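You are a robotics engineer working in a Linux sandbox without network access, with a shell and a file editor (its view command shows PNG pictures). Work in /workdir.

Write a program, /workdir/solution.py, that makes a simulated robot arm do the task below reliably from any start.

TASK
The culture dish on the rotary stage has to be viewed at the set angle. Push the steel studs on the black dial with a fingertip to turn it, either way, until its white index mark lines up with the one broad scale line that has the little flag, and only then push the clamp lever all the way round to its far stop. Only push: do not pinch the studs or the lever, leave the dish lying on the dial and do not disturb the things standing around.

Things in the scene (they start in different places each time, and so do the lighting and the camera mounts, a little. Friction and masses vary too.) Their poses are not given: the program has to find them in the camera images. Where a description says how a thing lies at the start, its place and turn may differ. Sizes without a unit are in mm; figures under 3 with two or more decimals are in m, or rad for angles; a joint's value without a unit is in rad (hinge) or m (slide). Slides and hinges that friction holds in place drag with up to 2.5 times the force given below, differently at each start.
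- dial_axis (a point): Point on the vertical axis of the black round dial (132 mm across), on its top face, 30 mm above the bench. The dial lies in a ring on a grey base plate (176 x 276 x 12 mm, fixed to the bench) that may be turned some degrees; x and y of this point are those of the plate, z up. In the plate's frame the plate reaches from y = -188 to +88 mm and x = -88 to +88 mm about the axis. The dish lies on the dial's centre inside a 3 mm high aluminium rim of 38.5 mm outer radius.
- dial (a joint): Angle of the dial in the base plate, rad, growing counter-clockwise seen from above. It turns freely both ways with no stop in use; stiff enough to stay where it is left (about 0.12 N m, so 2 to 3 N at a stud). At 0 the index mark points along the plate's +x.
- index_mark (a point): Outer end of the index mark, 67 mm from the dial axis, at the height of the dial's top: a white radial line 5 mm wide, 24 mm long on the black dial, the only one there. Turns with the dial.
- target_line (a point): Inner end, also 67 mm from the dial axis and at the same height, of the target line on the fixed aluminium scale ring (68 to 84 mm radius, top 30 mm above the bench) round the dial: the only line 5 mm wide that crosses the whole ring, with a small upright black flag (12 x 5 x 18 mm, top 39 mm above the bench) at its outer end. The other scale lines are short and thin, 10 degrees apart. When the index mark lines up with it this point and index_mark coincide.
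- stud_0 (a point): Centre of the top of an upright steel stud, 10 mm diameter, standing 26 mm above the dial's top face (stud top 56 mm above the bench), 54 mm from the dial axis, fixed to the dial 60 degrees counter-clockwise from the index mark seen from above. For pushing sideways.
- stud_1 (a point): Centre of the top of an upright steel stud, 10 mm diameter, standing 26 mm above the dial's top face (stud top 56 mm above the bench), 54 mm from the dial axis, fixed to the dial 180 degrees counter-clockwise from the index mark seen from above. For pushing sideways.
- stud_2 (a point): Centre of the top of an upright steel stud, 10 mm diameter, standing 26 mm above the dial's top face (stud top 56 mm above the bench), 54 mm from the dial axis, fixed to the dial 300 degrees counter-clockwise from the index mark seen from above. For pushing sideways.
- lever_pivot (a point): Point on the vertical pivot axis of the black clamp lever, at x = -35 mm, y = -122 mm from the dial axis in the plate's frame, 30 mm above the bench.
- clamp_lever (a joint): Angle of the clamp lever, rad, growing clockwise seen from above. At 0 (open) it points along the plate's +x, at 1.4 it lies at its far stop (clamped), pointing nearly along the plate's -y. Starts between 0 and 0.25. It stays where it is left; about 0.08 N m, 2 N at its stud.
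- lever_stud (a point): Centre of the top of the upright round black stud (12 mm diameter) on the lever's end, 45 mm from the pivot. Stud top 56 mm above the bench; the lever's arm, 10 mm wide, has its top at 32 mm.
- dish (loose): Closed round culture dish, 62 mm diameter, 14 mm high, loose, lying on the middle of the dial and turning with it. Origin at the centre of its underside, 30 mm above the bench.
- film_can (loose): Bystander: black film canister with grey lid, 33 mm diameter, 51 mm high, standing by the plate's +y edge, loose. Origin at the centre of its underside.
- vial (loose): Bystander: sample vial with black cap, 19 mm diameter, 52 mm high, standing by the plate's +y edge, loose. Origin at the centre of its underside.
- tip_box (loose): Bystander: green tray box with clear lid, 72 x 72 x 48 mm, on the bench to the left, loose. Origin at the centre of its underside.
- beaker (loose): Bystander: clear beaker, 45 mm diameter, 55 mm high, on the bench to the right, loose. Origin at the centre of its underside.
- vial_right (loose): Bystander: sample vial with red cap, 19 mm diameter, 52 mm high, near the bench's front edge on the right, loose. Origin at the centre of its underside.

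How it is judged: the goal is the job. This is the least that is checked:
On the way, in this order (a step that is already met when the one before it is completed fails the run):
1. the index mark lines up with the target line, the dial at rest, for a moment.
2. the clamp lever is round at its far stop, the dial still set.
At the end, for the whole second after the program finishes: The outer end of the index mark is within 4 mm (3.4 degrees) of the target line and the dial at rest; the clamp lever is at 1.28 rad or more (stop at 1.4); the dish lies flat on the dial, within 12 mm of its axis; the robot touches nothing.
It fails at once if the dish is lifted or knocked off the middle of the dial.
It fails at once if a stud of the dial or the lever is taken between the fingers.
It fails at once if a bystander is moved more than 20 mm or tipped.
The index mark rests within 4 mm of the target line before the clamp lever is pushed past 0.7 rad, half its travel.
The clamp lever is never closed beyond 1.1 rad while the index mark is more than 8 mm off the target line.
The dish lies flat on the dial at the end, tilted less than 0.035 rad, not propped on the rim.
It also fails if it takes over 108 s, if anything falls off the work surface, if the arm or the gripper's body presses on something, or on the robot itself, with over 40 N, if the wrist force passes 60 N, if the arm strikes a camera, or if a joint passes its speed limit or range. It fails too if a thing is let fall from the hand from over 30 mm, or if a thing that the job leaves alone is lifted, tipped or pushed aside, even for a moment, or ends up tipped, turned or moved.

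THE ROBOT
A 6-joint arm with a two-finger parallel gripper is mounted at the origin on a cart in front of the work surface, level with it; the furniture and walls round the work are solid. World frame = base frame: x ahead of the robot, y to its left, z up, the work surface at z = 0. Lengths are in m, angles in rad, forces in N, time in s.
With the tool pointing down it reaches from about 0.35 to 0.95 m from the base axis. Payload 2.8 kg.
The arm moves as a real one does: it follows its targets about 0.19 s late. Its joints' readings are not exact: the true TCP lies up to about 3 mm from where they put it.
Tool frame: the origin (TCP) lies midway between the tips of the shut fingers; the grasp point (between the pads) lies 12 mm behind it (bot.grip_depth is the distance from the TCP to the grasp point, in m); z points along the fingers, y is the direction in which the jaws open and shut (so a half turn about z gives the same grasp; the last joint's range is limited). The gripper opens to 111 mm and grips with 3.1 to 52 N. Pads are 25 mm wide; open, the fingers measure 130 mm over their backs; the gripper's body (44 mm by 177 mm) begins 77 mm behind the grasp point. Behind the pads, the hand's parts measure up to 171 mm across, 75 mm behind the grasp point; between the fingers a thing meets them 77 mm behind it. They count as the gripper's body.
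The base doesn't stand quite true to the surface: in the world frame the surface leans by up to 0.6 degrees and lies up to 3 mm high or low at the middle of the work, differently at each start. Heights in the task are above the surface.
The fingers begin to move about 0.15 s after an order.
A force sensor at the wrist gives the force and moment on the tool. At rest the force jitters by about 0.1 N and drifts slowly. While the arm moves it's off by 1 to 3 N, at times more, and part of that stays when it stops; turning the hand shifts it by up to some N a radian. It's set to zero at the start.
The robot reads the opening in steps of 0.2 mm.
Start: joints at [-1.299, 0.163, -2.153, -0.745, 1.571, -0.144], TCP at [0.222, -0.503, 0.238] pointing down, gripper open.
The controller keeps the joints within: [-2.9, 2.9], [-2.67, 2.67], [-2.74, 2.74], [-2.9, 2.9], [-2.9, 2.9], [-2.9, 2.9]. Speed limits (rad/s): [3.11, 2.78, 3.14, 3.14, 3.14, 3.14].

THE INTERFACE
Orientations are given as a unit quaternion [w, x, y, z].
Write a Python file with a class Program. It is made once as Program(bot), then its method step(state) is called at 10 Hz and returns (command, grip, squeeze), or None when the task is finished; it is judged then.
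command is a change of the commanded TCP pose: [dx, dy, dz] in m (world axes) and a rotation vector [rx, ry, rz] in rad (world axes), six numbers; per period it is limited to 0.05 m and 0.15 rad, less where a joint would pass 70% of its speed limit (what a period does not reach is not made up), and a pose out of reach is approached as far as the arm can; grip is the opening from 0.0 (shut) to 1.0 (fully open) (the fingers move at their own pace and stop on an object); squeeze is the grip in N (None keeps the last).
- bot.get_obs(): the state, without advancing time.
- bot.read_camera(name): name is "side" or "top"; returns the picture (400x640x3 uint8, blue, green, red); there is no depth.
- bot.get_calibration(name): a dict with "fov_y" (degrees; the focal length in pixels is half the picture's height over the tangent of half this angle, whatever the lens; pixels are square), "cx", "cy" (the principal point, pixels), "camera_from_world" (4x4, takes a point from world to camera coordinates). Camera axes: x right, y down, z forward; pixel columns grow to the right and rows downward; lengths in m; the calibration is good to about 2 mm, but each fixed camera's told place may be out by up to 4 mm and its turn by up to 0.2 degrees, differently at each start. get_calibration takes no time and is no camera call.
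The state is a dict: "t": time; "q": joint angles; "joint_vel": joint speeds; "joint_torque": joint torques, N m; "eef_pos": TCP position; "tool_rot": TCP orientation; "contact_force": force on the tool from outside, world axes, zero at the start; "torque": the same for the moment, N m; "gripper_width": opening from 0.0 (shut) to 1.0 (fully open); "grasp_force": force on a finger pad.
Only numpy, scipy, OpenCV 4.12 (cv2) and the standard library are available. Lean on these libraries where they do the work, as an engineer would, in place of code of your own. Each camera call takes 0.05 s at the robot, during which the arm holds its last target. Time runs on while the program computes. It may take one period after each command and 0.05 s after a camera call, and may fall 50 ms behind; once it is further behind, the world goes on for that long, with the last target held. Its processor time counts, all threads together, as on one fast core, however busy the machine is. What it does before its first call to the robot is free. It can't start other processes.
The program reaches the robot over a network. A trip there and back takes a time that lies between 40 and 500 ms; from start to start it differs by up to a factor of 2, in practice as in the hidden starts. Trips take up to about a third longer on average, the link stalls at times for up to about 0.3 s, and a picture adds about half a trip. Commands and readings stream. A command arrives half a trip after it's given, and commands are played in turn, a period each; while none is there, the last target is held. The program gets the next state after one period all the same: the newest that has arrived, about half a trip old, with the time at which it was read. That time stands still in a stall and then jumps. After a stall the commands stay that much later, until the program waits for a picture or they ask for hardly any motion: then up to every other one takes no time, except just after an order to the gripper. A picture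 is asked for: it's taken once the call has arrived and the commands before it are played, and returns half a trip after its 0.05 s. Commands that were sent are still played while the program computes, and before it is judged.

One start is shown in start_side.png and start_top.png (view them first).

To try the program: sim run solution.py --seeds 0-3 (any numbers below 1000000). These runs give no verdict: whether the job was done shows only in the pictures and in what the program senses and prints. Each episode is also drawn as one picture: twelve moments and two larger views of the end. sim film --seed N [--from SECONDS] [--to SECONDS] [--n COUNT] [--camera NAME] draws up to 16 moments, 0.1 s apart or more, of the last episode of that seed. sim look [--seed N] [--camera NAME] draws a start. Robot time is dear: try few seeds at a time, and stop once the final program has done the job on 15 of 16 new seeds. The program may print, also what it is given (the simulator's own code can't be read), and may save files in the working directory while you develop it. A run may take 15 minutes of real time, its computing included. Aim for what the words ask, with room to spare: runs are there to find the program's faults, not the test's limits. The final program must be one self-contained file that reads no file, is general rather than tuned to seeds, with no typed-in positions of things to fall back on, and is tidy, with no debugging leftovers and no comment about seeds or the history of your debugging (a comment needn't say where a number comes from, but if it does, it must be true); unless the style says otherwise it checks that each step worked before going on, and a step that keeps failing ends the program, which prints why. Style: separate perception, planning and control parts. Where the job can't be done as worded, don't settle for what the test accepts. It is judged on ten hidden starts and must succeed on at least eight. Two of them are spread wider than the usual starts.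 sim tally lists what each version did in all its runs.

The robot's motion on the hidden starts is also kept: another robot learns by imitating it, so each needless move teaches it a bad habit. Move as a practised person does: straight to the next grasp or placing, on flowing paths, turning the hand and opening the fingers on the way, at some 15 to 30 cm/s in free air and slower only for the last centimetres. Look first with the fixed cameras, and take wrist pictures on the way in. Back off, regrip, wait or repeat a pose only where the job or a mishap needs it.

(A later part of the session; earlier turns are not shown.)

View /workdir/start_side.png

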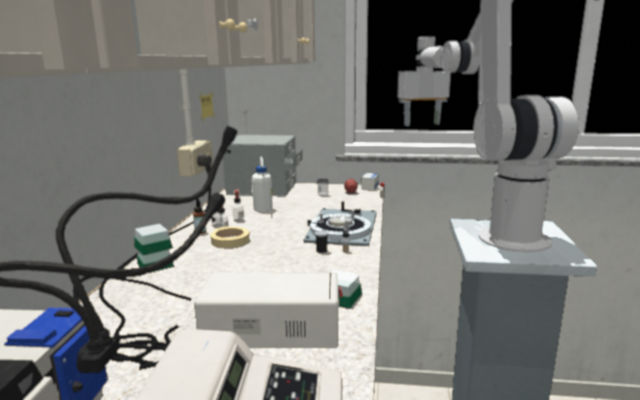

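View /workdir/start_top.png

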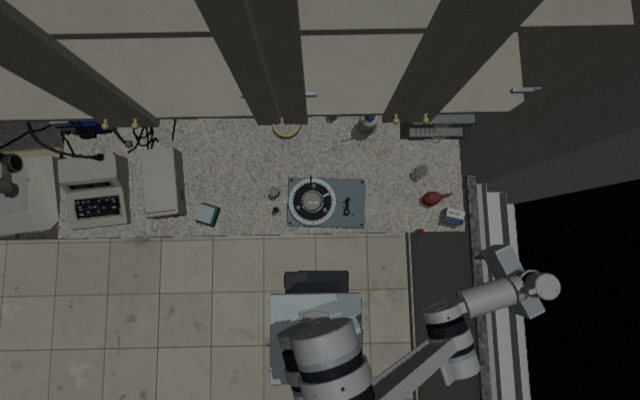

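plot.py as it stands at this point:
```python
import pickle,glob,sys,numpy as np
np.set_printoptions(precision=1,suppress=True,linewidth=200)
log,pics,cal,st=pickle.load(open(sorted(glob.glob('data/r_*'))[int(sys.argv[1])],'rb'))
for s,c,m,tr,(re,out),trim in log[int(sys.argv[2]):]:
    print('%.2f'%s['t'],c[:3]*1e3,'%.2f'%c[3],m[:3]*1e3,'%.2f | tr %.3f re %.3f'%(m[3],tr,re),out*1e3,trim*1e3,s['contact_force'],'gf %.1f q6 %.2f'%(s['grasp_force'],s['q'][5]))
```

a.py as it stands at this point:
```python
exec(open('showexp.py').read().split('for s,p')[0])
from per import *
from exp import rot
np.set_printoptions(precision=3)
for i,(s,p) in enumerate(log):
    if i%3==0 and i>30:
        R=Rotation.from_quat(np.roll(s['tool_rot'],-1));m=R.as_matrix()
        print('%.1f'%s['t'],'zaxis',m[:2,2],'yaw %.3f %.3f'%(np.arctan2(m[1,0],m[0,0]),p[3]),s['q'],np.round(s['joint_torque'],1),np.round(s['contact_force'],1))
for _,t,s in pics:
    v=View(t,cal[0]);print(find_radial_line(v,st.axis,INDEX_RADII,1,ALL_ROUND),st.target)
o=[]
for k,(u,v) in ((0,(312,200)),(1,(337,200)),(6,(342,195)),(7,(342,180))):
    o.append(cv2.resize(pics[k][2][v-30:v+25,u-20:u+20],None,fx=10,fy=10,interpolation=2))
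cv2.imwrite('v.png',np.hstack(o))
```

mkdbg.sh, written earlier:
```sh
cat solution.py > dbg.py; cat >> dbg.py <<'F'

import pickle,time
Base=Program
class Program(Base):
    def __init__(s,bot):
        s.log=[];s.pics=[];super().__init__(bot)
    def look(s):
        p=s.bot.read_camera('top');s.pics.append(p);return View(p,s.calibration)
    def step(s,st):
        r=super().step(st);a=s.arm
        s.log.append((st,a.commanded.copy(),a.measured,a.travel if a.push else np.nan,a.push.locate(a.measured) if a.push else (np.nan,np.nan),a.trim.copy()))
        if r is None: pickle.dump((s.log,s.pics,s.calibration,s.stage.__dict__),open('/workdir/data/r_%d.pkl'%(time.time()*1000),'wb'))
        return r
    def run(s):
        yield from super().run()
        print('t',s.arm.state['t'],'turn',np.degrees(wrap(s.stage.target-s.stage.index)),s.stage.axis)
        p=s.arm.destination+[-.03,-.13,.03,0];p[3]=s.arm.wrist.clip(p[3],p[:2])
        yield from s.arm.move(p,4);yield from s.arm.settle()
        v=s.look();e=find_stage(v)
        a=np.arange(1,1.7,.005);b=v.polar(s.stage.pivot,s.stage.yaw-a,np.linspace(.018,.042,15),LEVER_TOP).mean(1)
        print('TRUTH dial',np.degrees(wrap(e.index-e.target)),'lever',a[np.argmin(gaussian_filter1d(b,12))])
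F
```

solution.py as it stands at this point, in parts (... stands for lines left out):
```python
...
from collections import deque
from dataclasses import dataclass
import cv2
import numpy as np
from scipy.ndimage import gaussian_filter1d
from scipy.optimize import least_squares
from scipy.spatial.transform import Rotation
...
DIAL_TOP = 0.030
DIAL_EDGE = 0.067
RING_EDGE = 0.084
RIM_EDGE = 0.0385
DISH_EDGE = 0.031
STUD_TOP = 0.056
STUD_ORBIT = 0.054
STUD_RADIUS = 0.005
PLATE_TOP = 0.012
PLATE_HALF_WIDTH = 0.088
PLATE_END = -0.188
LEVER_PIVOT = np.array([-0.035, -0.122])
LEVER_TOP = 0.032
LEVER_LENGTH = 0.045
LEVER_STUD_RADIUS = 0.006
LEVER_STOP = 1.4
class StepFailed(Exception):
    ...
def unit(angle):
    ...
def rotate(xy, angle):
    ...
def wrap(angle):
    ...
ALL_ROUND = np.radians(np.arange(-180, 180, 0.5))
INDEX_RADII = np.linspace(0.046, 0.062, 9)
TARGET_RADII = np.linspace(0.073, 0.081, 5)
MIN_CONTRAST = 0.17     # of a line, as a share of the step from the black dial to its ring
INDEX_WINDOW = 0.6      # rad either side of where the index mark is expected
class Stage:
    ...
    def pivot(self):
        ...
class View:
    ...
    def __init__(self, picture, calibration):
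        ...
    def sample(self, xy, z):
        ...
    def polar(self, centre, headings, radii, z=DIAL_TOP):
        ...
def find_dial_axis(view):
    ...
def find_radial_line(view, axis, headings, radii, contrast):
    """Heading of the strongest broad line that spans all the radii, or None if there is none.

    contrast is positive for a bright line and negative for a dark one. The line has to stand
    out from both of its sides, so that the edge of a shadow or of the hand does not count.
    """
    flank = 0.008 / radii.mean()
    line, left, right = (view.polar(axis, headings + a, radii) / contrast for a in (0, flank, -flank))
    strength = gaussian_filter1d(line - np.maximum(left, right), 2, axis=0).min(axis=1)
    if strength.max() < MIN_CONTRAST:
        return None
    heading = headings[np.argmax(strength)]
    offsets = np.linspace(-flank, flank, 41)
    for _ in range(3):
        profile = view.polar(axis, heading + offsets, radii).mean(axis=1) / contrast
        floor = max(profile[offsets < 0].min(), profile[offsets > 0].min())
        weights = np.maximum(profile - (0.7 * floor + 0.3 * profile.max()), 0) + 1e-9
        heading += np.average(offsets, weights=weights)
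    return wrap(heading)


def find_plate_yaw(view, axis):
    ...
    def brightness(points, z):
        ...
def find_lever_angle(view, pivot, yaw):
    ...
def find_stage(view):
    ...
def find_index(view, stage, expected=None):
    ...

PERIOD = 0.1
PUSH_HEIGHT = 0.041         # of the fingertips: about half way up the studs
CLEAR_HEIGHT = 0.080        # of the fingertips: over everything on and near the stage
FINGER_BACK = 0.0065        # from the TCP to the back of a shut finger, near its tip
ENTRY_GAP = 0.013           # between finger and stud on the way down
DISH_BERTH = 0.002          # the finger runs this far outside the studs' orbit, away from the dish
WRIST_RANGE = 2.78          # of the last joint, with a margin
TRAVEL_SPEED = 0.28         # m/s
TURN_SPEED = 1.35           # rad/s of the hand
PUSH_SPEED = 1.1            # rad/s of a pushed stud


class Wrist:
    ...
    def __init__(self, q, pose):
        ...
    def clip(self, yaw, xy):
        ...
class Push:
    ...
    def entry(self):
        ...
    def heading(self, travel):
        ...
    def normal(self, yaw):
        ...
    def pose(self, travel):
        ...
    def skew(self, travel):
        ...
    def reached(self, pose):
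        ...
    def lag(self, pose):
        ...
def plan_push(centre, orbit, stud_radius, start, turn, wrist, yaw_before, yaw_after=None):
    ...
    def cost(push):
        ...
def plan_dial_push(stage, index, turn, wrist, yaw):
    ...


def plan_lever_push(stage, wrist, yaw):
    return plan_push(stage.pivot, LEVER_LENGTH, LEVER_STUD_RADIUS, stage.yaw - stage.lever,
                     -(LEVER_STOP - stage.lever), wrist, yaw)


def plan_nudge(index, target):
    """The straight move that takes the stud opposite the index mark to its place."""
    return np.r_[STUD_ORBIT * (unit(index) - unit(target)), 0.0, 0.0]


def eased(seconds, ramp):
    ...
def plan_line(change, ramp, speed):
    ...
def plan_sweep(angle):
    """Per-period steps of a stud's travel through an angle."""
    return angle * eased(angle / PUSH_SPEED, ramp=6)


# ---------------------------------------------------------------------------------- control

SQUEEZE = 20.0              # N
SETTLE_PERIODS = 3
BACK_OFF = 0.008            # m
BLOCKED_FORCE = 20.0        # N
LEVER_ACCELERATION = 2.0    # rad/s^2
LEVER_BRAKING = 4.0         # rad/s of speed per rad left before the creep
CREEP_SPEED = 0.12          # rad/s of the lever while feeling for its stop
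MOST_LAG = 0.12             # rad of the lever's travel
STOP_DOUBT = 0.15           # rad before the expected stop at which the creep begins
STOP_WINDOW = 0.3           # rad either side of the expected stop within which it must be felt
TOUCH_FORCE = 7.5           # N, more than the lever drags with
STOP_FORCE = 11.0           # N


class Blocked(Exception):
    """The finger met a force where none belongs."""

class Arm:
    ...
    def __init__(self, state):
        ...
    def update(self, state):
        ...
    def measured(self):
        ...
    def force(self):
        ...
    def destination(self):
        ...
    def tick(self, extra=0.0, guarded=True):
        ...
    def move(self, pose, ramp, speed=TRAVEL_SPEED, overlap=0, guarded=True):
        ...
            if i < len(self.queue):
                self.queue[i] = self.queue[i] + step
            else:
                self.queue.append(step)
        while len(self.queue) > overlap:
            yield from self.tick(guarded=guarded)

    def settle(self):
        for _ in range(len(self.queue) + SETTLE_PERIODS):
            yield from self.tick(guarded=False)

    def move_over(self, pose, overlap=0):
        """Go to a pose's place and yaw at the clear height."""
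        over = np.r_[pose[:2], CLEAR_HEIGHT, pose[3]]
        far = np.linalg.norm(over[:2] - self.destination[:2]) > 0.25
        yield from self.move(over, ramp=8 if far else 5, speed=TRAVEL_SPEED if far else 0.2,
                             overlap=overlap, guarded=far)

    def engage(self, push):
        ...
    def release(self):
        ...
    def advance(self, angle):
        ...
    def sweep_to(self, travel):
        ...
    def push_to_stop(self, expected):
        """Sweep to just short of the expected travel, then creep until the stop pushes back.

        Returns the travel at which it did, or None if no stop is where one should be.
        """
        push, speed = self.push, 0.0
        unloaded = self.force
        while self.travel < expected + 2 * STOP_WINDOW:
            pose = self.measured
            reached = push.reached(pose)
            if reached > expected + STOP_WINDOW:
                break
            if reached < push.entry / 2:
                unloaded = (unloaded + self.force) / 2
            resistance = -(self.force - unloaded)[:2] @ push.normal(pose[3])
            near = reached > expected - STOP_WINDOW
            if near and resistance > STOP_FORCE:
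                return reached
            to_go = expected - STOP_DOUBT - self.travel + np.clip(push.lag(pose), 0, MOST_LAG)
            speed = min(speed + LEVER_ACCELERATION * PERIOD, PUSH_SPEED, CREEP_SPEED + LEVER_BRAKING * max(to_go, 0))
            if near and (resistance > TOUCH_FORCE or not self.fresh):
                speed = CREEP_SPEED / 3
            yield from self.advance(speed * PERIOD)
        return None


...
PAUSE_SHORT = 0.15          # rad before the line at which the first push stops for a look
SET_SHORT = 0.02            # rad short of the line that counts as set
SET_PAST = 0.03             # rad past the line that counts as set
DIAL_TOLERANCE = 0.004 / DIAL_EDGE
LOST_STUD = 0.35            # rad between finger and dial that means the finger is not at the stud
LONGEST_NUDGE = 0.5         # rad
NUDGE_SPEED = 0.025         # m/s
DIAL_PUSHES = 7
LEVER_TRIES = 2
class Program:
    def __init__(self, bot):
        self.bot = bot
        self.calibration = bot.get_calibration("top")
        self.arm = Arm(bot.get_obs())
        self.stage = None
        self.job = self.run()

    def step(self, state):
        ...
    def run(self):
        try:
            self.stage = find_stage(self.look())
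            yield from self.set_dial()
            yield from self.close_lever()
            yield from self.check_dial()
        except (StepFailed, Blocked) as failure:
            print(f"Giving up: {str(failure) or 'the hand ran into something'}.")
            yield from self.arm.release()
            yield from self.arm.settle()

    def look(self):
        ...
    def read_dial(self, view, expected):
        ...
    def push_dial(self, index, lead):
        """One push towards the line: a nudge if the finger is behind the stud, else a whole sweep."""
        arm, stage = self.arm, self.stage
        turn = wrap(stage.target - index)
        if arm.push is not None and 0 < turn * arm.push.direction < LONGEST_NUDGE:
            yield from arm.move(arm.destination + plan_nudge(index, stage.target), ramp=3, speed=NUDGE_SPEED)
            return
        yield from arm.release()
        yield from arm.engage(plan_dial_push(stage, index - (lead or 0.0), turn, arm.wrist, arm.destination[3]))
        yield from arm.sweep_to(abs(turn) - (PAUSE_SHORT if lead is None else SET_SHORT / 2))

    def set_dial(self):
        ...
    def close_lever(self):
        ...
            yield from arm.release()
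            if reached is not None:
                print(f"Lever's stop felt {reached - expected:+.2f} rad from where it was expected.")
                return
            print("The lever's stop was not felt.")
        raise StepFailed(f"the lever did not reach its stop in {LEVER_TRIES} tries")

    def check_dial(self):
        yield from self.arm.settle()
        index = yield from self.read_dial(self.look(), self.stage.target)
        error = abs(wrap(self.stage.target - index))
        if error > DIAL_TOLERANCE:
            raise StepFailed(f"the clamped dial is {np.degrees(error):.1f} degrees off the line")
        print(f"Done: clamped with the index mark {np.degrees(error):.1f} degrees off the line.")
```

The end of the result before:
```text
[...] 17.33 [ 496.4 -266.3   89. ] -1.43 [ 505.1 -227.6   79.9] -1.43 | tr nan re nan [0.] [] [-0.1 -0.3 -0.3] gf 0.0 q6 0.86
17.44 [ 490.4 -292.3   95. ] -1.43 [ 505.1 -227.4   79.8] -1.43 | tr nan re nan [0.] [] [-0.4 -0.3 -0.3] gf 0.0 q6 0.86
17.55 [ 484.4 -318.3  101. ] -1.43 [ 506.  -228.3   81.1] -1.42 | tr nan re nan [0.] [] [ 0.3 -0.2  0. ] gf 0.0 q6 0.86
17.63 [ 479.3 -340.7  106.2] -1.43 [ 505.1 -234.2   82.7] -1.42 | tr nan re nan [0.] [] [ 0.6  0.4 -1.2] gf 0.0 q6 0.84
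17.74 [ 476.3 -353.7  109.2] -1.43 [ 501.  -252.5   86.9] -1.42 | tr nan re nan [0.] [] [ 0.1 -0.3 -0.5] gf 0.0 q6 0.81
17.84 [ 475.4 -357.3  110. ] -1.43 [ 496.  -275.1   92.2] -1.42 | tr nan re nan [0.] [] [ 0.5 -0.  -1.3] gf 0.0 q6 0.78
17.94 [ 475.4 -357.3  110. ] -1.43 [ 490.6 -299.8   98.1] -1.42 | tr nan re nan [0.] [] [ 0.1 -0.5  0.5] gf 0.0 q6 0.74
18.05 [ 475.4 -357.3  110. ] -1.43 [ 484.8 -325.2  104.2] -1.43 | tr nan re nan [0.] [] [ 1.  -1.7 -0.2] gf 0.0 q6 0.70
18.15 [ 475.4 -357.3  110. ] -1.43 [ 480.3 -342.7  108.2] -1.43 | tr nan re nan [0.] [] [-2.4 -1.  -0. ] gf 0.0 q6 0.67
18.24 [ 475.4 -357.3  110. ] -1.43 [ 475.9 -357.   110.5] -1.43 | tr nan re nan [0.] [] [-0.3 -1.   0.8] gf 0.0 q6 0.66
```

```bash
cd /workdir; python plot.py -1 50 | head -135 | cut -c1-150; echo; python plot.py -2 100 | head -32
```

```text
5.20 [449.1 -61.8  41. ] -0.11 [467.9 -33.8  40.4] -0.60 | tr 1.677 re 1.079 [109.5] [] [-1.9  7.5 -1.2] gf 2.5 q6 0.35
5.29 [448.3 -64.6  41. ] -0.05 [464.2 -37.9  40.6] -0.50 | tr 1.729 re 1.177 [108.1] [] [-0.9  5.1 -0.9] gf 2.5 q6 0.25
5.40 [448. -66.  41.] -0.03 [460.4 -43.1  41. ] -0.39 | tr 1.753 re 1.293 [105.4] [] [-0.3  5.9 -1.7] gf 2.5 q6 0.12
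5.49 [447.9 -66.3  41. ] -0.02 [457.7 -47.8  41.2] -0.29 | tr 1.759 re 1.391 [100.6] [] [-2.1  6.7 -1.7] gf 2.5 q6 0.01
5.54 [447.9 -66.3  41. ] -0.02 [456.5 -50.3  41.4] -0.24 | tr 1.759 re 1.443 [97.4] [] [-2.7  5.7 -1.5] gf 2.5 q6 -0.04
5.69 [447.9 -66.3  41. ] -0.02 [453.7 -57.1  41.6] -0.12 | tr 1.759 re 1.578 [84.1] [] [-3.5  5.1 -0.6] gf 2.4 q6 -0.18
5.80 [447.9 -66.3  41. ] -0.02 [452.7 -60.3  41.8] -0.07 | tr 1.759 re 1.642 [76.8] [] [-3.7  4.3 -1.2] gf 2.3 q6 -0.24
5.90 [447.9 -66.9  41. ] -0.02 [452.1 -62.9  41.8] -0.02 | tr 1.759 re 1.691 [74.5] [] [-3.5  5.1 -0.9] gf 2.2 q6 -0.27
6.28 [447.9 -68.6  41. ] -0.02 [452.  -62.9  41.8] -0.02 | tr 1.759 re 1.692 [75.2] [] [-3.2  4.4 -1.1] gf 2.2 q6 -0.30
6.38 [447.9 -70.8  41. ] -0.02 [452.  -62.9  41.8] -0.02 | tr 1.759 re 1.692 [75.3] [] [-3.2  4.6 -1.1] gf 2.2 q6 -0.30
6.48 [447.9 -73.1  41. ] -0.02 [452.  -63.   41.9] -0.02 | tr 1.759 re 1.693 [74.] [] [-3.5  4.6 -0.8] gf 2.2 q6 -0.30
6.58 [447.9 -75.4  41. ] -0.02 [451.9 -63.5  41.8] -0.02 | tr 1.759 re 1.703 [64.3] [] [-3.5  4.7 -1. ] gf 2.2 q6 -0.30
6.68 [447.9 -77.7  41. ] -0.02 [451.8 -64.7  41.9] -0.02 | tr 1.759 re 1.727 [40.9] [] [-3.1  3.9 -0.9] gf 2.2 q6 -0.30
6.78 [447.9 -79.4  41. ] -0.02 [451.5 -66.5  41.8] -0.02 | tr 1.759 re 1.762 [6.1] [] [-3.5  4.1 -0.3] gf 2.1 q6 -0.31
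6.88 [447.9 -79.9  41. ] -0.02 [451.2 -68.7  41.9] -0.02 | tr 1.759 re 1.802 [-34.7] [] [-3.   4.2 -0.6] gf 2.0 q6 -0.31
6.94 [447.9 -79.9  41. ] -0.02 [451.  -69.9  41.9] -0.02 | tr 1.759 re 1.826 [-58.] [] [-1.7  4.  -0.6] gf 2.0 q6 -0.31
7.08 [447.9 -79.9  41. ] -0.02 [450.5 -74.   41.9] -0.02 | tr 1.759 re 1.902 [-137.3] [] [ 3.7  3.9 -1.2] gf 1.9 q6 -0.32
7.18 [447.9 -79.9  41. ] -0.02 [449.9 -77.3  41.9] -0.02 | tr 1.759 re 1.959 [-197.3] [] [ 3.5  3.7 -0.4] gf 2.0 q6 -0.32
7.28 [448.8 -75.7  41.5] -0.02 [449.6 -79.4  41.9] -0.02 | tr nan re nan [0.] [] [3.2 3.3 0.2] gf 2.0 q6 -0.33
7.72 [449.8 -71.4  41.9] -0.02 [449.5 -79.5  41.9] -0.02 | tr nan re nan [0.] [] [3.9 4.  0.4] gf 2.1 q6 -0.33
7.83 [449.8 -71.4  43.2] -0.02 [449.6 -79.5  41.9] -0.02 | tr nan re nan [0.] [] [3.7 4.  0.6] gf 2.1 q6 -0.33
7.92 [449.8 -71.4  48. ] -0.02 [449.6 -79.5  41.9] -0.02 | tr nan re nan [0.] [] [3.6 3.9 0.3] gf 2.1 q6 -0.33
8.02 [449.8 -71.4  56.2] -0.02 [449.6 -79.4  42. ] -0.03 | tr nan re nan [0.] [] [1.8 1.6 0.4] gf 1.2 q6 -0.32
8.12 [449.8 -71.4  65.7] -0.02 [448.8 -76.9  41.2] -0.03 | tr nan re nan [0.] [] [-0.3  1.   0.3] gf 0.0 q6 -0.31
8.22 [449.9 -72.3  73.9] -0.02 [449.1 -74.5  42.7] -0.03 | tr nan re nan [0.] [] [-1.1  0.1 -0.2] gf 0.0 q6 -0.31
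8.32 [450.6 -75.8  78.7] 0.02 [449.6 -73.3  46.4] -0.03 | tr nan re nan [0.] [] [-0.1  0.   0.8] gf 0.0 q6 -0.31
8.43 [452.  -82.9  80. ] 0.10 [450.6 -72.8  54.4] -0.03 | tr nan re nan [0.] [] [-0.6 -0.4  0. ] gf 0.0 q6 -0.31
8.52 [453.9 -92.6  80. ] 0.21 [451.6 -73.   63.2] -0.03 | tr nan re nan [0.] [] [ 0.7 -0.7 -0.3] gf 0.0 q6 -0.31
8.62 [ 455.8 -102.2   80. ] 0.32 [452.1 -73.1  72.8] -0.01 | tr nan re nan [0.] [] [-0.4 -0.   1.6] gf 0.0 q6 -0.32
8.72 [ 457.2 -109.3   78.7] 0.40 [451.7 -73.2  78.2] 0.02 | tr -0.232 re 0.536 [-347.8] [] [-0.6  0.5  0.1] gf 0.0 q6 -0.36
8.82 [ 457.8 -112.8   73.8] 0.44 [451.4 -77.3  80.8] 0.10 | tr -0.232 re 0.458 [-343.2] [] [-0.5  0.8 -1.4] gf 0.0 q6 -0.44
8.93 [ 458.  -113.7   65.4] 0.45 [452.9 -85.2  81.3] 0.19 | tr -0.232 re 0.313 [-288.2] [] [-1.1  1.5 -1.1] gf 0.0 q6 -0.55
9.03 [ 458.  -113.7   55.6] 0.45 [454.8 -94.   81.8] 0.28 | tr -0.232 re 0.140 [-209.4] [] [-0.6  0.4  0.8] gf 0.0 q6 -0.66
9.12 [ 458.  -113.7   47.2] 0.45 [ 457.1 -101.3   83. ] 0.35 | tr -0.232 re -0.008 [-132.5] [] [ 0.7 -0.6  0.8] gf 0.0 q6 -0.74
9.22 [ 457.8 -113.5   42.3] 0.44 [ 457.3 -106.3   79.2] 0.41 | tr -0.227 re -0.101 [-95.2] [] [-0.1 -0.8 -0.5] gf 0.0 q6 -0.81
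9.32 [ 457.1 -112.5   41. ] 0.42 [ 458.1 -108.8   72.6] 0.43 | tr -0.206 re -0.150 [-71.2] [] [-0.1 -1.5 -0.8] gf 0.0 q6 -0.84
9.43 [ 455.7 -110.3   41. ] 0.37 [ 457.8 -109.6   62.8] 0.44 | tr -0.161 re -0.163 [-68.5] [] [-0.8 -1.8  0.3] gf 0.0 q6 -0.85
9.52 [ 453.7 -107.1   41. ] 0.31 [ 457.1 -109.6   54.1] 0.45 | tr -0.095 re -0.157 [-76.4] [] [-0.8 -0.2  0.1] gf 0.0 q6 -0.85
9.62 [ 452.  -103.8   41. ] 0.24 [ 457.1 -110.5   47. ] 0.45 | tr -0.029 re -0.173 [-59.4] [] [-0.9  0.6  0. ] gf 0.0 q6 -0.85
9.72 [ 450.9 -101.4   41. ] 0.20 [ 456.9 -111.    43.4] 0.42 | tr 0.017 re -0.180 [-30.6] [] [ 0.1 -0.4  0.2] gf 0.0 q6 -0.83
9.82 [ 450.5 -100.3   41. ] 0.18 [ 457.9 -111.5   43.3] 0.38 | tr 0.037 re -0.195 [23.8] [] [-1.2 -0.1  0.2] gf 0.0 q6 -0.79
9.92 [ 450.4 -100.    41. ] 0.17 [ 458.7 -111.9   44.4] 0.33 | tr 0.042 re -0.210 [90.] [] [ 0.3 -0.6  0.1] gf 0.0 q6 -0.74
10.02 [ 450.4 -100.    41. ] 0.17 [ 457.  -110.9   44.6] 0.27 | tr 0.042 re -0.181 [122.3] [] [-1.5  0.3 -0.9] gf 0.0 q6 -0.68
10.12 [ 450.4 -100.    41. ] 0.17 [ 455.4 -108.6   44.6] 0.22 | tr 0.042 re -0.132 [126.8] [] [-0.4  0.2  0.1] gf 0.0 q6 -0.62
10.22 [ 450.4 -100.    41. ] 0.17 [ 454.7 -106.9   44.5] 0.19 | tr 0.042 re -0.098 [122.7] [] [-0.3 -0.6  0.5] gf 0.0 q6 -0.59
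10.32 [450.3 -99.7  41. ] 0.17 [ 451.5 -101.8   42.5] 0.17 | tr 0.042 re 0.008 [35.] [] [-0.1 -0.2 -0.1] gf 0.0 q6 -0.57
10.72 [450.2 -99.   41. ] 0.17 [ 451.1 -101.2   42.1] 0.17 | tr 0.042 re 0.019 [23.7] [] [ 2.6 -3.6  2.4] gf 1.9 q6 -0.56
10.82 [450.2 -98.7  41. ] 0.17 [ 450.9 -101.    42. ] 0.17 | tr 0.042 re 0.024 [18.7] [] [ 3.  -3.7  2.9] gf 1.9 q6 -0.56
10.92 [450.2 -98.7  41. ] 0.17 [ 450.7 -100.8   41.9] 0.17 | tr 0.042 re 0.027 [14.9] [] [ 2.9 -3.5  2.8] gf 1.9 q6 -0.56
11.01 [450.2 -98.7  41. ] 0.17 [ 450.5 -100.5   41.8] 0.17 | tr 0.042 re 0.034 [8.7] [] [ 3.  -3.4  2.5] gf 1.9 q6 -0.56
11.12 [450.2 -98.7  41. ] 0.17 [450.3 -99.9  41.6] 0.17 | tr 0.042 re 0.045 [-2.4] [] [ 2.5 -3.7  3.2] gf 1.9 q6 -0.56
11.22 [ 450.8 -102.9   41.2] 0.17 [450.  -99.3  41.5] 0.17 | tr nan re nan [0.] [] [ 2.4 -3.4  2.9] gf 1.9 q6 -0.56
11.61 [ 451.4 -107.2   41.5] 0.17 [450.  -99.2  41.6] 0.17 | tr nan re nan [0.] [] [ 2.3 -3.6  1.2] gf 1.9 q6 -0.56
11.70 [ 451.4 -107.2   42.8] 0.17 [450.1 -99.1  41.6] 0.17 | tr nan re nan [0.] [] [ 2.1 -3.7  1.2] gf 1.9 q6 -0.56
11.81 [ 451.4 -107.2   47.6] 0.17 [450.1 -99.1  41.6] 0.17 | tr nan re nan [0.] [] [ 1.7 -3.8  1.1] gf 1.9 q6 -0.56
11.91 [ 451.4 -107.2   55.9] 0.17 [450.1 -99.2  41.6] 0.18 | tr nan re nan [0.] [] [ 1.8 -1.8  0.9] gf 1.1 q6 -0.56
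12.01 [ 451.4 -107.2   65.6] 0.17 [ 448.9 -100.8   40.8] 0.18 | tr nan re nan [0.] [] [ 0.6 -0.  -0.4] gf 0.0 q6 -0.57
12.11 [ 451.3 -106.    73.9] 0.16 [ 447.8 -102.8   39.7] 0.17 | tr nan re nan [0.] [] [ 0.2 -0.1 -0.3] gf 0.0 q6 -0.57
12.21 [ 451.  -101.1   78.7] 0.14 [ 448.2 -104.4   43.1] 0.17 | tr nan re nan [0.] [] [ 0.7 -1.5 -0.5] gf 0.0 q6 -0.57
12.31 [450.4 -91.4  80. ] 0.08 [ 449.6 -105.7   51.7] 0.17 | tr nan re nan [0.] [] [-0.5 -1.3 -0.6] gf 0.0 q6 -0.58
12.41 [449.6 -79.3  80. ] 0.01 [ 451.  -106.5   62.2] 0.17 | tr nan re nan [0.] [] [-0.5 -0.2  0.8] gf 0.0 q6 -0.58
12.50 [449.  -69.6  78.7] -0.04 [ 451.9 -106.8   71. ] 0.16 | tr -0.232 re 0.506 [-500.9] [] [-1.  -0.7  0.6] gf 0.0 q6 -0.57
12.61 [448.7 -64.7  73.8] -0.07 [ 453.1 -105.8   78.8] 0.13 | tr -0.232 re 0.502 [-529.5] [] [-0.9 -0.3 -0.1] gf 0.0 q6 -0.53
12.71 [448.6 -63.5  65.4] -0.07 [455.  -99.6  82.9] 0.08 | tr -0.232 re 0.433 [-506.2] [] [ 0.8 -0.9  0.8] gf 0.0 q6 -0.47
12.81 [448.6 -63.5  55.6] -0.07 [453.9 -89.2  82.8] 0.03 | tr -0.232 re 0.254 [-382.] [] [ 1.6 -0.3  0.4] gf 0.0 q6 -0.40
12.91 [448.6 -63.5  47.2] -0.07 [452.2 -79.2  81.5] -0.02 | tr -0.232 re 0.063 [-239.6] [] [ 1.7 -0.3  1.1] gf 0.0 q6 -0.33
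12.96 [448.5 -63.8  42.3] -0.07 [452.9 -75.8  81.7] -0.04 | tr -0.227 re 0.001 [-196.7] [] [ 0.7 -0.   1.5] gf 0.0 q6 -0.30
13.10 [448.2 -64.9  41. ] -0.05 [453.9 -70.5  75.2] -0.07 | tr -0.207 re -0.102 [-123.5] [] [-0.4 -0.2  0.4] gf 0.0 q6 -0.26
13.20 [447.6 -67.5  41. ] -0.00 [452.5 -68.8  65.5] -0.08 | tr -0.161 re -0.137 [-96.3] [] [-1.   0.2  0.1] gf 0.0 q6 -0.25
13.30 [447.  -71.1  41. ] 0.06 [450.5 -67.   58.7] -0.08 | tr -0.096 re -0.170 [-65.] [] [ 0.1 -0.6  0.1] gf 0.0 q6 -0.25
13.41 [446.6 -74.8  41. ] 0.13 [450.8 -65.9  53.7] -0.08 | tr -0.031 re -0.191 [-42.9] [] [-0.1 -0.3  0.9] gf 0.0 q6 -0.24
13.50 [446.5 -77.4  41. ] 0.17 [449.7 -65.   47.6] -0.07 | tr 0.014 re -0.206 [-25.9] [] [0.1 0.2 0.7] gf 0.0 q6 -0.24
13.60 [446.4 -78.6  41. ] 0.19 [448.3 -64.6  42.5] -0.06 | tr 0.035 re -0.213 [0.8] [] [ 0.1 -1.2  0. ] gf 0.0 q6 -0.26
13.71 [446.4 -78.9  41. ] 0.20 [448.  -64.7  41.3] -0.01 | tr 0.040 re -0.211 [40.8] [] [-0.3 -0.3  0. ] gf 0.0 q6 -0.31
13.79 [446.4 -78.9  41. ] 0.20 [448.2 -65.6  41.6] 0.03 | tr 0.040 re -0.195 [69.9] [] [-0.6 -0.6 -0.3] gf 0.0 q6 -0.35
13.91 [446.4 -78.9  41. ] 0.20 [447.8 -69.1  41.7] 0.10 | tr 0.040 re -0.133 [75.6] [] [ 0.6 -0.   0.4] gf 0.0 q6 -0.43
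14.01 [446.4 -78.9  41. ] 0.20 [447.4 -71.9  41.7] 0.15 | tr 0.040 re -0.083 [73.1] [] [-0.8  0.  -0.9] gf 0.0 q6 -0.48
14.11 [445.7 -74.3  41.4] 0.20 [446.4 -77.6  41.7] 0.20 | tr nan re nan [0.] [] [0.4 2.6 0.3] gf 1.3 q6 -0.52
14.51 [444.9 -69.7  41.7] 0.20 [446.3 -78.3  41.8] 0.20 | tr nan re nan [0.] [] [ 1.6  3.9 -0.1] gf 1.6 q6 -0.55
14.61 [444.9 -69.7  43.1] 0.20 [446.3 -78.6  41.7] 0.20 | tr nan re nan [0.] [] [ 1.8  3.7 -0.2] gf 1.6 q6 -0.55
14.71 [444.9 -69.7  47.8] 0.20 [446.3 -78.7  41.7] 0.20 | tr nan re nan [0.] [] [ 1.9  3.5 -0.2] gf 1.6 q6 -0.55
14.81 [444.9 -69.7  56.1] 0.20 [446.2 -78.6  41.7] 0.19 | tr nan re nan [0.] [] [ 0.8  2.3 -0.8] gf 1.0 q6 -0.54
14.91 [444.9 -69.7  65.7] 0.20 [445.2 -76.3  41.6] 0.19 | tr nan re nan [0.] [] [ 0.3 -0.1 -1. ] gf 0.0 q6 -0.54
15.01 [445.4 -71.   73.9] 0.19 [444.2 -73.4  41.6] 0.19 | tr nan re nan [0.] [] [-0.1 -0.1 -1.1] gf 0.0 q6 -0.53
15.11 [447.7 -76.3  78.7] 0.19 [444.  -71.9  45. ] 0.20 | tr nan re nan [0.] [] [ 0.9 -0.2 -1. ] gf 0.0 q6 -0.53
15.20 [452.2 -86.8  80. ] 0.17 [444.2 -71.2  51.9] 0.20 | tr nan re nan [0.] [] [-0.2  0.8  0.1] gf 0.0 q6 -0.53
15.31 [ 458.4 -101.2   80. ] 0.14 [445.6 -71.6  63. ] 0.20 | tr nan re nan [0.] [] [-0.8  0.3 -1.3] gf 0.0 q6 -0.53
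15.41 [ 465.2 -117.    80. ] 0.12 [445.7 -71.6  71.5] 0.20 | tr nan re nan [0.] [] [0.3 0.6 1.1] gf 0.0 q6 -0.53
15.51 [ 472.  -132.8   80. ] 0.09 [445.3 -72.7  76.6] 0.19 | tr nan re nan [0.] [] [-0.2  1.1 -0.4] gf 0.0 q6 -0.53
15.61 [ 478.8 -148.5   80. ] 0.06 [449.9 -81.4  79.3] 0.18 | tr nan re nan [0.] [] [-0.3 -0.7  0.8] gf 0.0 q6 -0.53
15.71 [ 485. -163.   80.] 0.04 [456.5 -95.5  80.5] 0.15 | tr nan re nan [0.] [] [-1.7 -0.8  1.7] gf 0.0 q6 -0.53
15.81 [ 489.5 -173.5   78.7] 0.02 [ 463.9 -111.7   82.5] 0.13 | tr -0.289 re -1.593 [1186.1] [] [ 0.6 -1.2 -1.3] gf 0.0 q6 -0.53
15.91 [ 491.8 -178.7   73.8] 0.01 [ 470.6 -127.5   83. ] 0.10 | tr -0.289 re -1.418 [1038.9] [] [ 0.5 -1.   0.4] gf 0.0 q6 -0.53
16.01 [ 492.3 -180.1   65.4] 0.01 [ 476.6 -142.6   81.8] 0.07 | tr -0.289 re -1.181 [827.2] [] [ 0.6 -0.7  1.7] gf 0.0 q6 -0.52
16.10 [ 492.3 -180.1   55.6] 0.01 [ 481.9 -155.7   80.9] 0.05 | tr -0.289 re -0.895 [563.6] [] [ 1.1 -2.3  0.7] gf 0.0 q6 -0.52
16.21 [ 492.3 -180.1   47.2] 0.01 [ 487.4 -168.4   79.8] 0.03 | tr -0.289 re -0.571 [261.2] [] [ 2.  -0.9  0.5] gf 0.0 q6 -0.52
16.31 [ 492.6 -181.    42.3] -0.01 [ 490.1 -175.4   75.8] 0.02 | tr -0.269 re -0.396 [99.] [] [-0.6  0.4  0.1] gf 0.0 q6 -0.51
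16.41 [ 493.  -182.8   41. ] -0.05 [ 490.2 -178.    67.5] 0.01 | tr -0.229 re -0.337 [44.9] [] [-0.5  0.3  0.2] gf 0.0 q6 -0.51
16.51 [ 493.6 -185.5   41. ] -0.11 [ 491.1 -179.2   58.9] 0.01 | tr -0.169 re -0.308 [18.] [] [-0.4 -0.1  0.3] gf 0.0 q6 -0.51
16.61 [ 494.  -189.2   41. ] -0.19 [ 491.  -179.4   49.8] 0.01 | tr -0.089 re -0.304 [17.5] [] [-0.5  0.9  0.8] gf 0.0 q6 -0.51
16.71 [ 494.1 -193.9   41. ] -0.29 [ 491.2 -180.1   43.6] -0.01 | tr 0.011 re -0.287 [17.5] [] [-0.5  0.5  0.7] gf 0.0 q6 -0.49
16.79 [ 493.8 -199.    41. ] -0.40 [ 491.8 -181.5   41.5] -0.04 | tr 0.121 re -0.255 [11.7] [] [0.4 1.1 0.3] gf 0.0 q6 -0.47
16.91 [ 492.8 -204.1   41. ] -0.51 [ 492.9 -184.5   41.1] -0.09 | tr 0.231 re -0.189 [4.2] [] [ 0.2 -0.3  0.6] gf 0.0 q6 -0.42
17.01 [ 491.3 -209.    41. ] -0.62 [ 494.1 -188.2   41.8] -0.16 | tr 0.341 re -0.112 [-2.5] [] [ 0.2  0.5 -0.8] gf 0.0 q6 -0.35
17.11 [ 489.3 -213.7   41. ] -0.73 [ 495.2 -192.9   42.7] -0.25 | tr 0.451 re -0.017 [-7.7] [] [-0.2  0.9 -0.4] gf 0.0 q6 -0.27
17.20 [ 486.8 -218.2   41. ] -0.84 [ 495.7 -197.6   43.4] -0.35 | tr 0.561 re 0.077 [-8.9] [] [-0.1  0.9  1. ] gf 0.0 q6 -0.18
17.31 [ 483.8 -222.3   41. ] -0.95 [ 495.4 -202.4   43.6] -0.46 | tr 0.671 re 0.173 [9.8] [] [ 0.1  3.4 -0.8] gf 1.7 q6 -0.08
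17.41 [ 480.4 -226.2   41. ] -1.06 [ 494.5 -207.4   43.7] -0.57 | tr 0.781 re 0.275 [16.4] [] [4.9 1.9 0.4] gf 1.8 q6 0.02
17.50 [ 476.5 -229.6   41. ] -1.17 [ 493.  -211.9   43.8] -0.67 | tr 0.891 re 0.370 [22.] [] [ 5.3  2.3 -0.9] gf 1.8 q6 0.12
17.61 [ 472.3 -232.5   41. ] -1.28 [ 490.8 -217.1   43.8] -0.79 | tr 1.001 re 0.482 [28.6] [] [ 3.5 -0.  -2.4] gf 1.9 q6 0.22
17.71 [ 468.8 -234.5   41. ] -1.37 [ 488.6 -221.8   43.8] -0.90 | tr 1.088 re 0.583 [38.1] [] [-0.4  2.3 -0.8] gf 1.5 q6 0.32
17.80 [ 466.3 -235.7   41. ] -1.43 [ 486.6 -226.1   43.8] -1.00 | tr 1.146 re 0.668 [54.] [] [1.1 3.4 0.5] gf 1.3 q6 0.42
17.91 [ 464.6 -236.4   41. ] -1.47 [ 483.2 -230.4   43.3] -1.12 | tr 1.187 re 0.773 [68.] [] [ 5.2 -1.3  2.2] gf 1.9 q6 0.53
18.01 [ 463.4 -236.9   41. ] -1.49 [ 479.5 -233.9   43.1] -1.23 | tr 1.215 re 0.870 [77.5] [] [ 5.  -0.9  3.7] gf 2.0 q6 0.62
18.10 [ 462.6 -237.2   41. ] -1.51 [ 476.  -236.1   42.7] -1.31 | tr 1.233 re 0.951 [80.7] [] [ 3.7 -1.3  3.3] gf 2.0 q6 0.70
18.21 [ 462.  -237.4   41. ] -1.52 [ 472.6 -237.9   42.3] -1.39 | tr 1.245 re 1.026 [82.9] [] [ 5.4 -2.7  2.5] gf 1.9 q6 0.77
18.31 [ 461.5 -237.5   41. ] -1.54 [ 470.3 -238.9   42. ] -1.44 | tr 1.257 re 1.076 [83.7] [] [ 3.  -1.8  2.7] gf 1.9 q6 0.82
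18.41 [ 461.  -237.7   41. ] -1.55 [ 468.7 -239.6   41.8] -1.47 | tr 1.269 re 1.110 [85.2] [] [ 4.2 -1.3  2.6] gf 1.9 q6 0.85
18.51 [ 460.4 -237.9   41. ] -1.56 [ 466.2 -239.    40.8] -1.50 | tr 1.281 re 1.160 [60.5] [] [ 4.2 -3.3  1.8] gf 1.9 q6 0.87
18.60 [ 459.9 -238.    41. ] -1.57 [ 463.9 -238.1   39.8] -1.51 | tr 1.293 re 1.206 [29.6] [] [ 3.2 -2.   0.7] gf 1.8 q6 0.89
18.71 [ 459.3 -238.2   41. ] -1.58 [ 462.3 -237.6   39.9] -1.53 | tr 1.305 re 1.240 [11.5] [] [ 3.4 -2.  -1.5] gf 1.7 q6 0.90
18.80 [ 458.8 -238.3   41. ] -1.60 [ 461.5 -237.5   40.4] -1.54 | tr 1.317 re 1.258 [4.6] [] [ 3.  -1.4 -3.3] gf 1.5 q6 0.91
18.89 [ 458.3 -238.4   41. ] -1.61 [ 460.9 -237.6   40.9] -1.55 | tr 1.329 re 1.270 [4.4] [] [ 2.8 -0.2 -2.3] gf 1.4 q6 0.92
19.01 [ 457.7 -238.6   41. ] -1.62 [ 460.3 -237.8   41.2] -1.57 | tr 1.341 re 1.283 [5.] [] [ 3.1  0.3 -2.7] gf 1.4 q6 0.94
19.10 [ 457.2 -238.7   41. ] -1.63 [ 459.7 -238.    41.3] -1.58 | tr 1.353 re 1.297 [2.1] [] [ 2.4  1.2 -2.6] gf 1.4 q6 0.95
19.21 [ 457.  -238.7   41. ] -1.64 [ 459.4 -238.1   41.4] -1.59 | tr 1.357 re 1.304 [7.6] [] [ 7.8  2.3 -6.2] gf 3.9 q6 0.96
19.31 [ 462.1 -238.7   41.3] -1.64 [ 459.2 -238.2   41.5] -1.60 | tr nan re nan [0.] [] [12.   2.4 -8.5] gf 5.8 q6 0.97
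19.41 [ 467.2 -238.7   41.5] -1.64 [ 459.  -238.3   41.6] -1.61 | tr nan re nan [0.] [] [ 16.1   2.9 -10.8] gf 7.7 q6 0.98
19.50 [ 467.2 -238.7   42.8] -1.64 [ 459.  -238.3   41.7] -1.62 | tr nan re nan [0.] [] [ 19.4   2.1 -13.1] gf 9.1 q6 0.99
19.61 [ 467.2 -238.7   47.7] -1.64 [ 459.  -238.3   41.7] -1.63 | tr nan re nan [0.] [] [ 19.6   1.3 -13.9] gf 9.4 q6 1.00
19.71 [ 467.2 -238.7   55.9] -1.64 [ 459.3 -238.7   42. ] -1.64 | tr nan re nan [0.] [] [10.7  4.2 -6.7] gf 5.0 q6 1.00
19.81 [ 467.2 -238.7   65.6] -1.64 [ 460.4 -240.5   41.9] -1.64 | tr nan re nan [0.] [] [-0.7  0.1  0.7] gf 0.0 q6 1.01
19.91 [ 467.2 -238.7   73.9] -1.64 [ 462.1 -241.3   42.5] -1.64 | tr nan re nan [0.] [] [ 0.1 -0.6 -0.5] gf 0.0 q6 1.01
20.01 [ 467.2 -238.7   78.7] -1.64 [ 463.8 -240.7   46. ] -1.64 | tr nan re nan [0.] [] [-0.9 -2.1 -0.5] gf 0.0 q6 1.01
20.09 [ 467.2 -238.7   80. ] -1.64 [ 465.  -240.1   51.6] -1.64 | tr nan re nan [0.] [] [-0.3  0.2 -2.5] gf 0.0 q6 1.01

10.88 [473.2 -60.3  41. ] -1.58 [481.3 -62.1  42.7] -1.53 | tr 1.393 re 1.222 [113.9] [] [ 5.1 -4.5  1. ] gf 2.6 q6 1.23
10.98 [472.6 -60.4  41. ] -1.59 [480.8 -62.2  42.7] -1.54 | tr 1.405 re 1.233 [114.9] [] [ 5.9 -3.6  0.5] gf 2.5 q6 1.25
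11.08 [472.1 -60.6  41. ] -1.61 [480.2 -62.4  42.7] -1.55 | tr 1.417 re 1.245 [115.5] [] [ 5.6 -4.4  0.1] gf 2.6 q6 1.26
11.19 [471.5 -60.7  41. ] -1.62 [479.6 -62.7  42.7] -1.56 | tr 1.429 re 1.257 [116.1] [] [ 4.9 -3.8  0.5] gf 2.5 q6 1.27
11.29 [471.  -60.8  41. ] -1.63 [479.1 -62.9  42.7] -1.57 | tr 1.441 re 1.269 [116.3] [] [ 5.1 -5.4  0.2] gf 2.6 q6 1.28
11.37 [470.4 -60.9  41. ] -1.64 [478.6 -63.   42.7] -1.58 | tr 1.453 re 1.278 [116.4] [] [ 5.2 -4.9 -0. ] gf 2.6 q6 1.29
11.37 [470.3 -61.   41. ] -1.65 [478.6 -63.   42.7] -1.58 | tr 1.457 re 1.278 [116.4] [] [ 5.2 -4.9 -0. ] gf 2.6 q6 1.29
11.37 [470.1 -61.   41. ] -1.65 [478.6 -63.   42.7] -1.58 | tr 1.461 re 1.278 [116.4] [] [ 5.2 -4.9 -0. ] gf 2.6 q6 1.29
11.69 [469.5 -61.1  41. ] -1.66 [477.1 -63.4  42.7] -1.62 | tr 1.473 re 1.309 [116.8] [] [ 4.9 -5.   0.6] gf 2.5 q6 1.32
11.79 [469.  -61.2  41. ] -1.67 [477.  -63.4  42.7] -1.62 | tr 1.485 re 1.311 [117.5] [] [ 5.4 -5.4 -0.1] gf 2.5 q6 1.32
11.89 [468.4 -61.3  41. ] -1.69 [476.8 -63.5  42.7] -1.62 | tr 1.497 re 1.315 [118.4] [] [ 4.6 -4.3 -0.1] gf 2.5 q6 1.33
11.93 [467.9 -61.4  41. ] -1.70 [476.7 -63.5  42.8] -1.63 | tr 1.509 re 1.318 [118.6] [] [ 5.6 -5.3  0.2] gf 2.6 q6 1.33
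12.09 [467.3 -61.5  41. ] -1.71 [476.  -63.7  42.7] -1.64 | tr 1.521 re 1.333 [118.3] [] [ 5.  -5.   0.4] gf 2.5 q6 1.34
12.18 [466.8 -61.5  41. ] -1.72 [475.8 -63.8  42.8] -1.65 | tr 1.533 re 1.337 [119.5] [] [ 5.2 -5.3 -0.2] gf 2.6 q6 1.35
12.28 [466.2 -61.6  41. ] -1.73 [475.5 -63.8  42.8] -1.65 | tr 1.545 re 1.343 [119.9] [] [ 5.5 -5.6 -0.2] gf 2.6 q6 1.35
12.39 [465.6 -61.7  41. ] -1.75 [475.  -63.9  42.8] -1.66 | tr 1.557 re 1.354 [120.8] [] [ 4.5 -4.5  0.1] gf 2.5 q6 1.37
12.49 [465.1 -61.7  41. ] -1.76 [474.4 -64.   42.8] -1.68 | tr 1.569 re 1.365 [120.8] [] [ 4.4 -5.   0. ] gf 2.5 q6 1.38
12.59 [464.5 -61.7  41. ] -1.77 [473.9 -64.1  42.8] -1.69 | tr 1.581 re 1.376 [121.8] [] [ 4.6 -5.2 -1.1] gf 2.6 q6 1.39
12.69 [464.  -61.8  41. ] -1.78 [473.3 -64.2  42.8] -1.70 | tr 1.593 re 1.387 [122.3] [] [ 4.3 -4.3 -0.1] gf 2.5 q6 1.40
12.79 [463.8 -61.8  41. ] -1.79 [473.  -64.3  43. ] -1.71 | tr 1.597 re 1.393 [127.9] [] [ 7.7 -4.8 -2.6] gf 4.0 q6 1.41
12.88 [463.6 -61.8  41. ] -1.79 [472.8 -64.4  43.1] -1.72 | tr 1.601 re 1.396 [134.9] [] [10.4 -4.  -5.4] gf 5.3 q6 1.42
12.98 [472.  -64.   42.1] -1.79 [472.6 -64.5  43.3] -1.73 | tr nan re nan [0.] [] [14.4 -3.7 -9. ] gf 7.1 q6 1.43
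13.09 [480.4 -66.2  43.3] -1.79 [472.4 -64.5  43.4] -1.75 | tr nan re nan [0.] [] [ 18.3  -3.6 -12.7] gf 8.9 q6 1.44
13.19 [480.4 -66.2  44.5] -1.79 [472.2 -64.6  43.5] -1.76 | tr nan re nan [0.] [] [ 22.6  -3.4 -17.4] gf 10.6 q6 1.46
13.29 [480.4 -66.2  49.1] -1.79 [472.  -64.7  43.7] -1.77 | tr nan re nan [0.] [] [ 26.9  -3.3 -21.1] gf 12.3 q6 1.47
13.39 [480.4 -66.2  57. ] -1.79 [471.9 -64.7  43.8] -1.78 | tr nan re nan [0.] [] [ 28.8  -3.2 -24.2] gf 13.6 q6 1.48
13.48 [480.4 -66.2  66.2] -1.79 [471.8 -64.8  43.9] -1.78 | tr nan re nan [0.] [] [ 30.4  -2.9 -25.7] gf 14.1 q6 1.48
13.58 [480.4 -66.2  74.1] -1.79 [471.9 -64.8  43.8] -1.79 | tr nan re nan [0.] [] [ 27.   -2.7 -24.1] gf 12.5 q6 1.49
13.68 [480.4 -66.2  78.7] -1.79 [473.7 -65.5  41.9] -1.79 | tr nan re nan [0.] [] [-0.4 -0.9 -0.6] gf 0.0 q6 1.49
13.79 [480.4 -66.2  80. ] -1.79 [476.7 -66.4  40.9] -1.79 | tr nan re nan [0.] [] [ 0.4 -0.4  0.1] gf 0.0 q6 1.49
13.89 [480.4 -66.2  80. ] -1.79 [478.4 -66.9  43.5] -1.79 | tr nan re nan [0.] [] [-0.2 -0.3 -1.4] gf 0.0 q6 1.49
13.98 [480.4 -66.2  80. ] -1.79 [479.1 -67.2  48.6] -1.79 | tr nan re nan [0.] [] [-0.   0.2 -1.1] gf 0.0 q6 1.49
Exception ignored on flushing sys.stdout:
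BrokenPipeError: [Errno 32] Broken pipe
```

```bash
cd /workdir; python - <<'E'
s=open('solution.py').read()
def rep(a,b):
    global s
    assert s.count(a)==1,a
    s=s.replace(a,b)
def between(a,b,new):
    global s
    i=s.index(a);j=s.index(b,i);s=s[:i]+new+s[j:]
between('def plan_nudge','def eased','''def plan_nudge(index, target, slack):
    """The straight move that takes the stud opposite the index mark to its place.

    slack is the x, y distance that the arm may still make up by itself; it is left out.
    """
    chord = STUD_ORBIT * (unit(index) - unit(target))
    share = max(1 - slack @ chord / (chord @ chord), 0.3)
    return np.r_[min(share, 1.0) * chord, 0.0, 0.0]


''')
between('    def settle(self):','    def move_over','''    def finish(self):
        while self.queue:
            yield from self.tick(guarded=False)

    def settle(self):
        """Hold until the readings show the fingertips at rest."""
        yield from self.finish()
        for period in range(1, LONGEST_SETTLE):
            before = self.measured
            yield from self.tick(guarded=False)
            moved = np.linalg.norm((self.measured - before)[:2])
            if period >= SHORTEST_SETTLE and self.fresh and moved < STILL:
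                return

''')
rep("SETTLE_PERIODS = 3\n","""SHORTEST_SETTLE = 5         # periods: about the delay from a command to its reading
LONGEST_SETTLE = 15         # periods
STILL = 0.0004              # m per period
""")
rep("STOP_DOUBT = 0.15 ","MOST_UNSEEN = 0.06          # rad of creep commanded and not yet seen in the readings\nSTOP_DOUBT = 0.12 ")
between('            to_go = expected - STOP_DOUBT','        return None\n\n\n# ------','''            lag = np.clip(push.lag(pose), 0, MOST_LAG)
            to_go = creep_start + lag - self.travel
            speed = min(speed + LEVER_ACCELERATION * PERIOD, PUSH_SPEED, CREEP_SPEED + LEVER_BRAKING * max(to_go, 0))
            unseen = self.travel - lag - max(reached, creep_start)
            if unseen > MOST_UNSEEN or (near and resistance > TOUCH_FORCE):
                speed = CREEP_SPEED / 4
            yield from self.advance(speed * PERIOD)
''')
rep("        push, speed = self.push, 0.0\n","        push, speed = self.push, 0.0\n        creep_start = expected - STOP_DOUBT\n")
rep("-(LEVER_STOP - stage.lever), wrist, yaw)","-(LEVER_STOP + STOP_WINDOW - stage.lever), wrist, yaw)")
line="STOP_WINDOW = 0.3           # rad either side of the expected stop within which it must be felt\n"
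rep(line,"")
rep("WRIST_RANGE = 2.78 ",line.replace("the expected stop","the lever's expected stop")+"WRIST_RANGE = 2.78 ")
rep('''            yield from arm.move(arm.destination + plan_nudge(index, stage.target), ramp=3, speed=NUDGE_SPEED)
            return
''','''            # Slack that has outlasted one nudge is taken to stay.
            slack = np.zeros(2) if self.nudged else (arm.destination - arm.measured)[:2]
            self.nudged = True
            yield from arm.move(arm.destination + plan_nudge(index, stage.target, slack), ramp=3, speed=NUDGE_SPEED)
            return
        self.nudged = False
''')
rep("        self.stage = None\n","        self.stage = None\n        self.nudged = False\n")
rep('''    def check_dial(self):
        yield from self.arm.settle()''','''    def check_dial(self):
        yield from self.arm.finish()''')
rep('''            yield from self.arm.release()
            yield from self.arm.settle()

''','''            yield from self.arm.release()
            yield from self.arm.finish()

''')
open('solution.py','w').write(s)
E
sh mkdbg.sh; for s in 10 7 2 3 11 12; do sim run dbg.py --seeds $s | grep -v -e drawn -e '1 run' -e printed; done
```

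```text
seed 10: ran (16.98 s)
  peaks (forces smoothed over 0.04 s; joint_speed as a share of its limit): {'wrist_N': 27.01, 'joint_speed': 0.37}
    Index mark 14.5 degrees short of the line.
    Index mark -0.7 degrees short of the line.
    Lever's stop felt +0.01 rad from where it was expected.
    Done: clamped with the index mark 0.7 degrees off the line.
    t 13.9167 turn 109.35920460680823 [ 0.50360183 -0.07918094]
    TRUTH dial 0.6644786223743562 lever 1.3949999999999916
seed 7: ran (18.11 s)
  peaks (forces smoothed over 0.04 s; joint_speed as a share of its limit): {'wrist_N': 27.41, 'joint_speed': 0.35}
    Index mark 6.3 degrees short of the line.
    Index mark 0.3 degrees short of the line.
    Lever's stop felt +0.05 rad from where it was expected.
    Done: clamped with the index mark 0.3 degrees off the line.
    t 14.85 turn -49.07847458890728 [0.51283654 0.10077961]
    TRUTH dial 0.34988947585036567 lever 1.419999999999991
seed 2: ran (18.66 s)
  peaks (forces smoothed over 0.04 s; joint_speed as a share of its limit): {'wrist_N': 22.07, 'joint_speed': 0.4}
    Index mark 19.5 degrees short of the line.
    Index mark 6.2 degrees short of the line.
    Index mark -0.1 degrees short of the line.
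    Lever's stop felt +0.10 rad from where it was expected.
    Done: clamped with the index mark 0.1 degrees off the line.
    t 15.6583 turn 113.56098434459099 [0.50257002 0.02447512]
    TRUTH dial 0.07629418720945615 lever 1.4399999999999906
seed 3: ran (17.54 s)
  peaks (forces smoothed over 0.04 s; joint_speed as a share of its limit): {'wrist_N': 25.33, 'joint_speed': 0.4}
    Index mark 11.1 degrees short of the line.
    Index mark 0.1 degrees short of the line.
    Lever's stop felt +0.01 rad from where it was expected.
    Done: clamped with the index mark 0.2 degrees off the line.
    t 14.3833 turn 124.81273300952805 [ 0.51682697 -0.04481565]
    TRUTH dial 0.1351870926835702 lever 1.3999999999999915
seed 11: ran (16.22 s)
  peaks (forces smoothed over 0.04 s; joint_speed as a share of its limit): {'wrist_N': 19.56, 'joint_speed': 0.39}
    Index mark 8.6 degrees short of the line.
    Index mark 0.4 degrees short of the line.
    Lever's stop felt -0.10 rad from where it was expected.
    Done: clamped with the index mark 0.5 degrees off the line.
    t 13.025 turn -101.54608615742045 [0.47524925 0.01918227]
    TRUTH dial 0.4604991857447348 lever 1.424999999999991
seed 12: ran (18.37 s)
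  peaks (forces smoothed over 0.04 s; joint_speed as a share of its limit): {'wrist_N': 22.81, 'joint_speed': 0.41}
    Index mark 14.4 degrees short of the line.
    Index mark -0.4 degrees short of the line.
    Lever's stop felt +0.00 rad from where it was expected.
    Done: clamped with the index mark 0.5 degrees off the line.
    t 15.1917 turn 95.0240213985577 [0.51317413 0.11570614]
    TRUTH dial 0.4098545062266072 lever 1.4149999999999912
```

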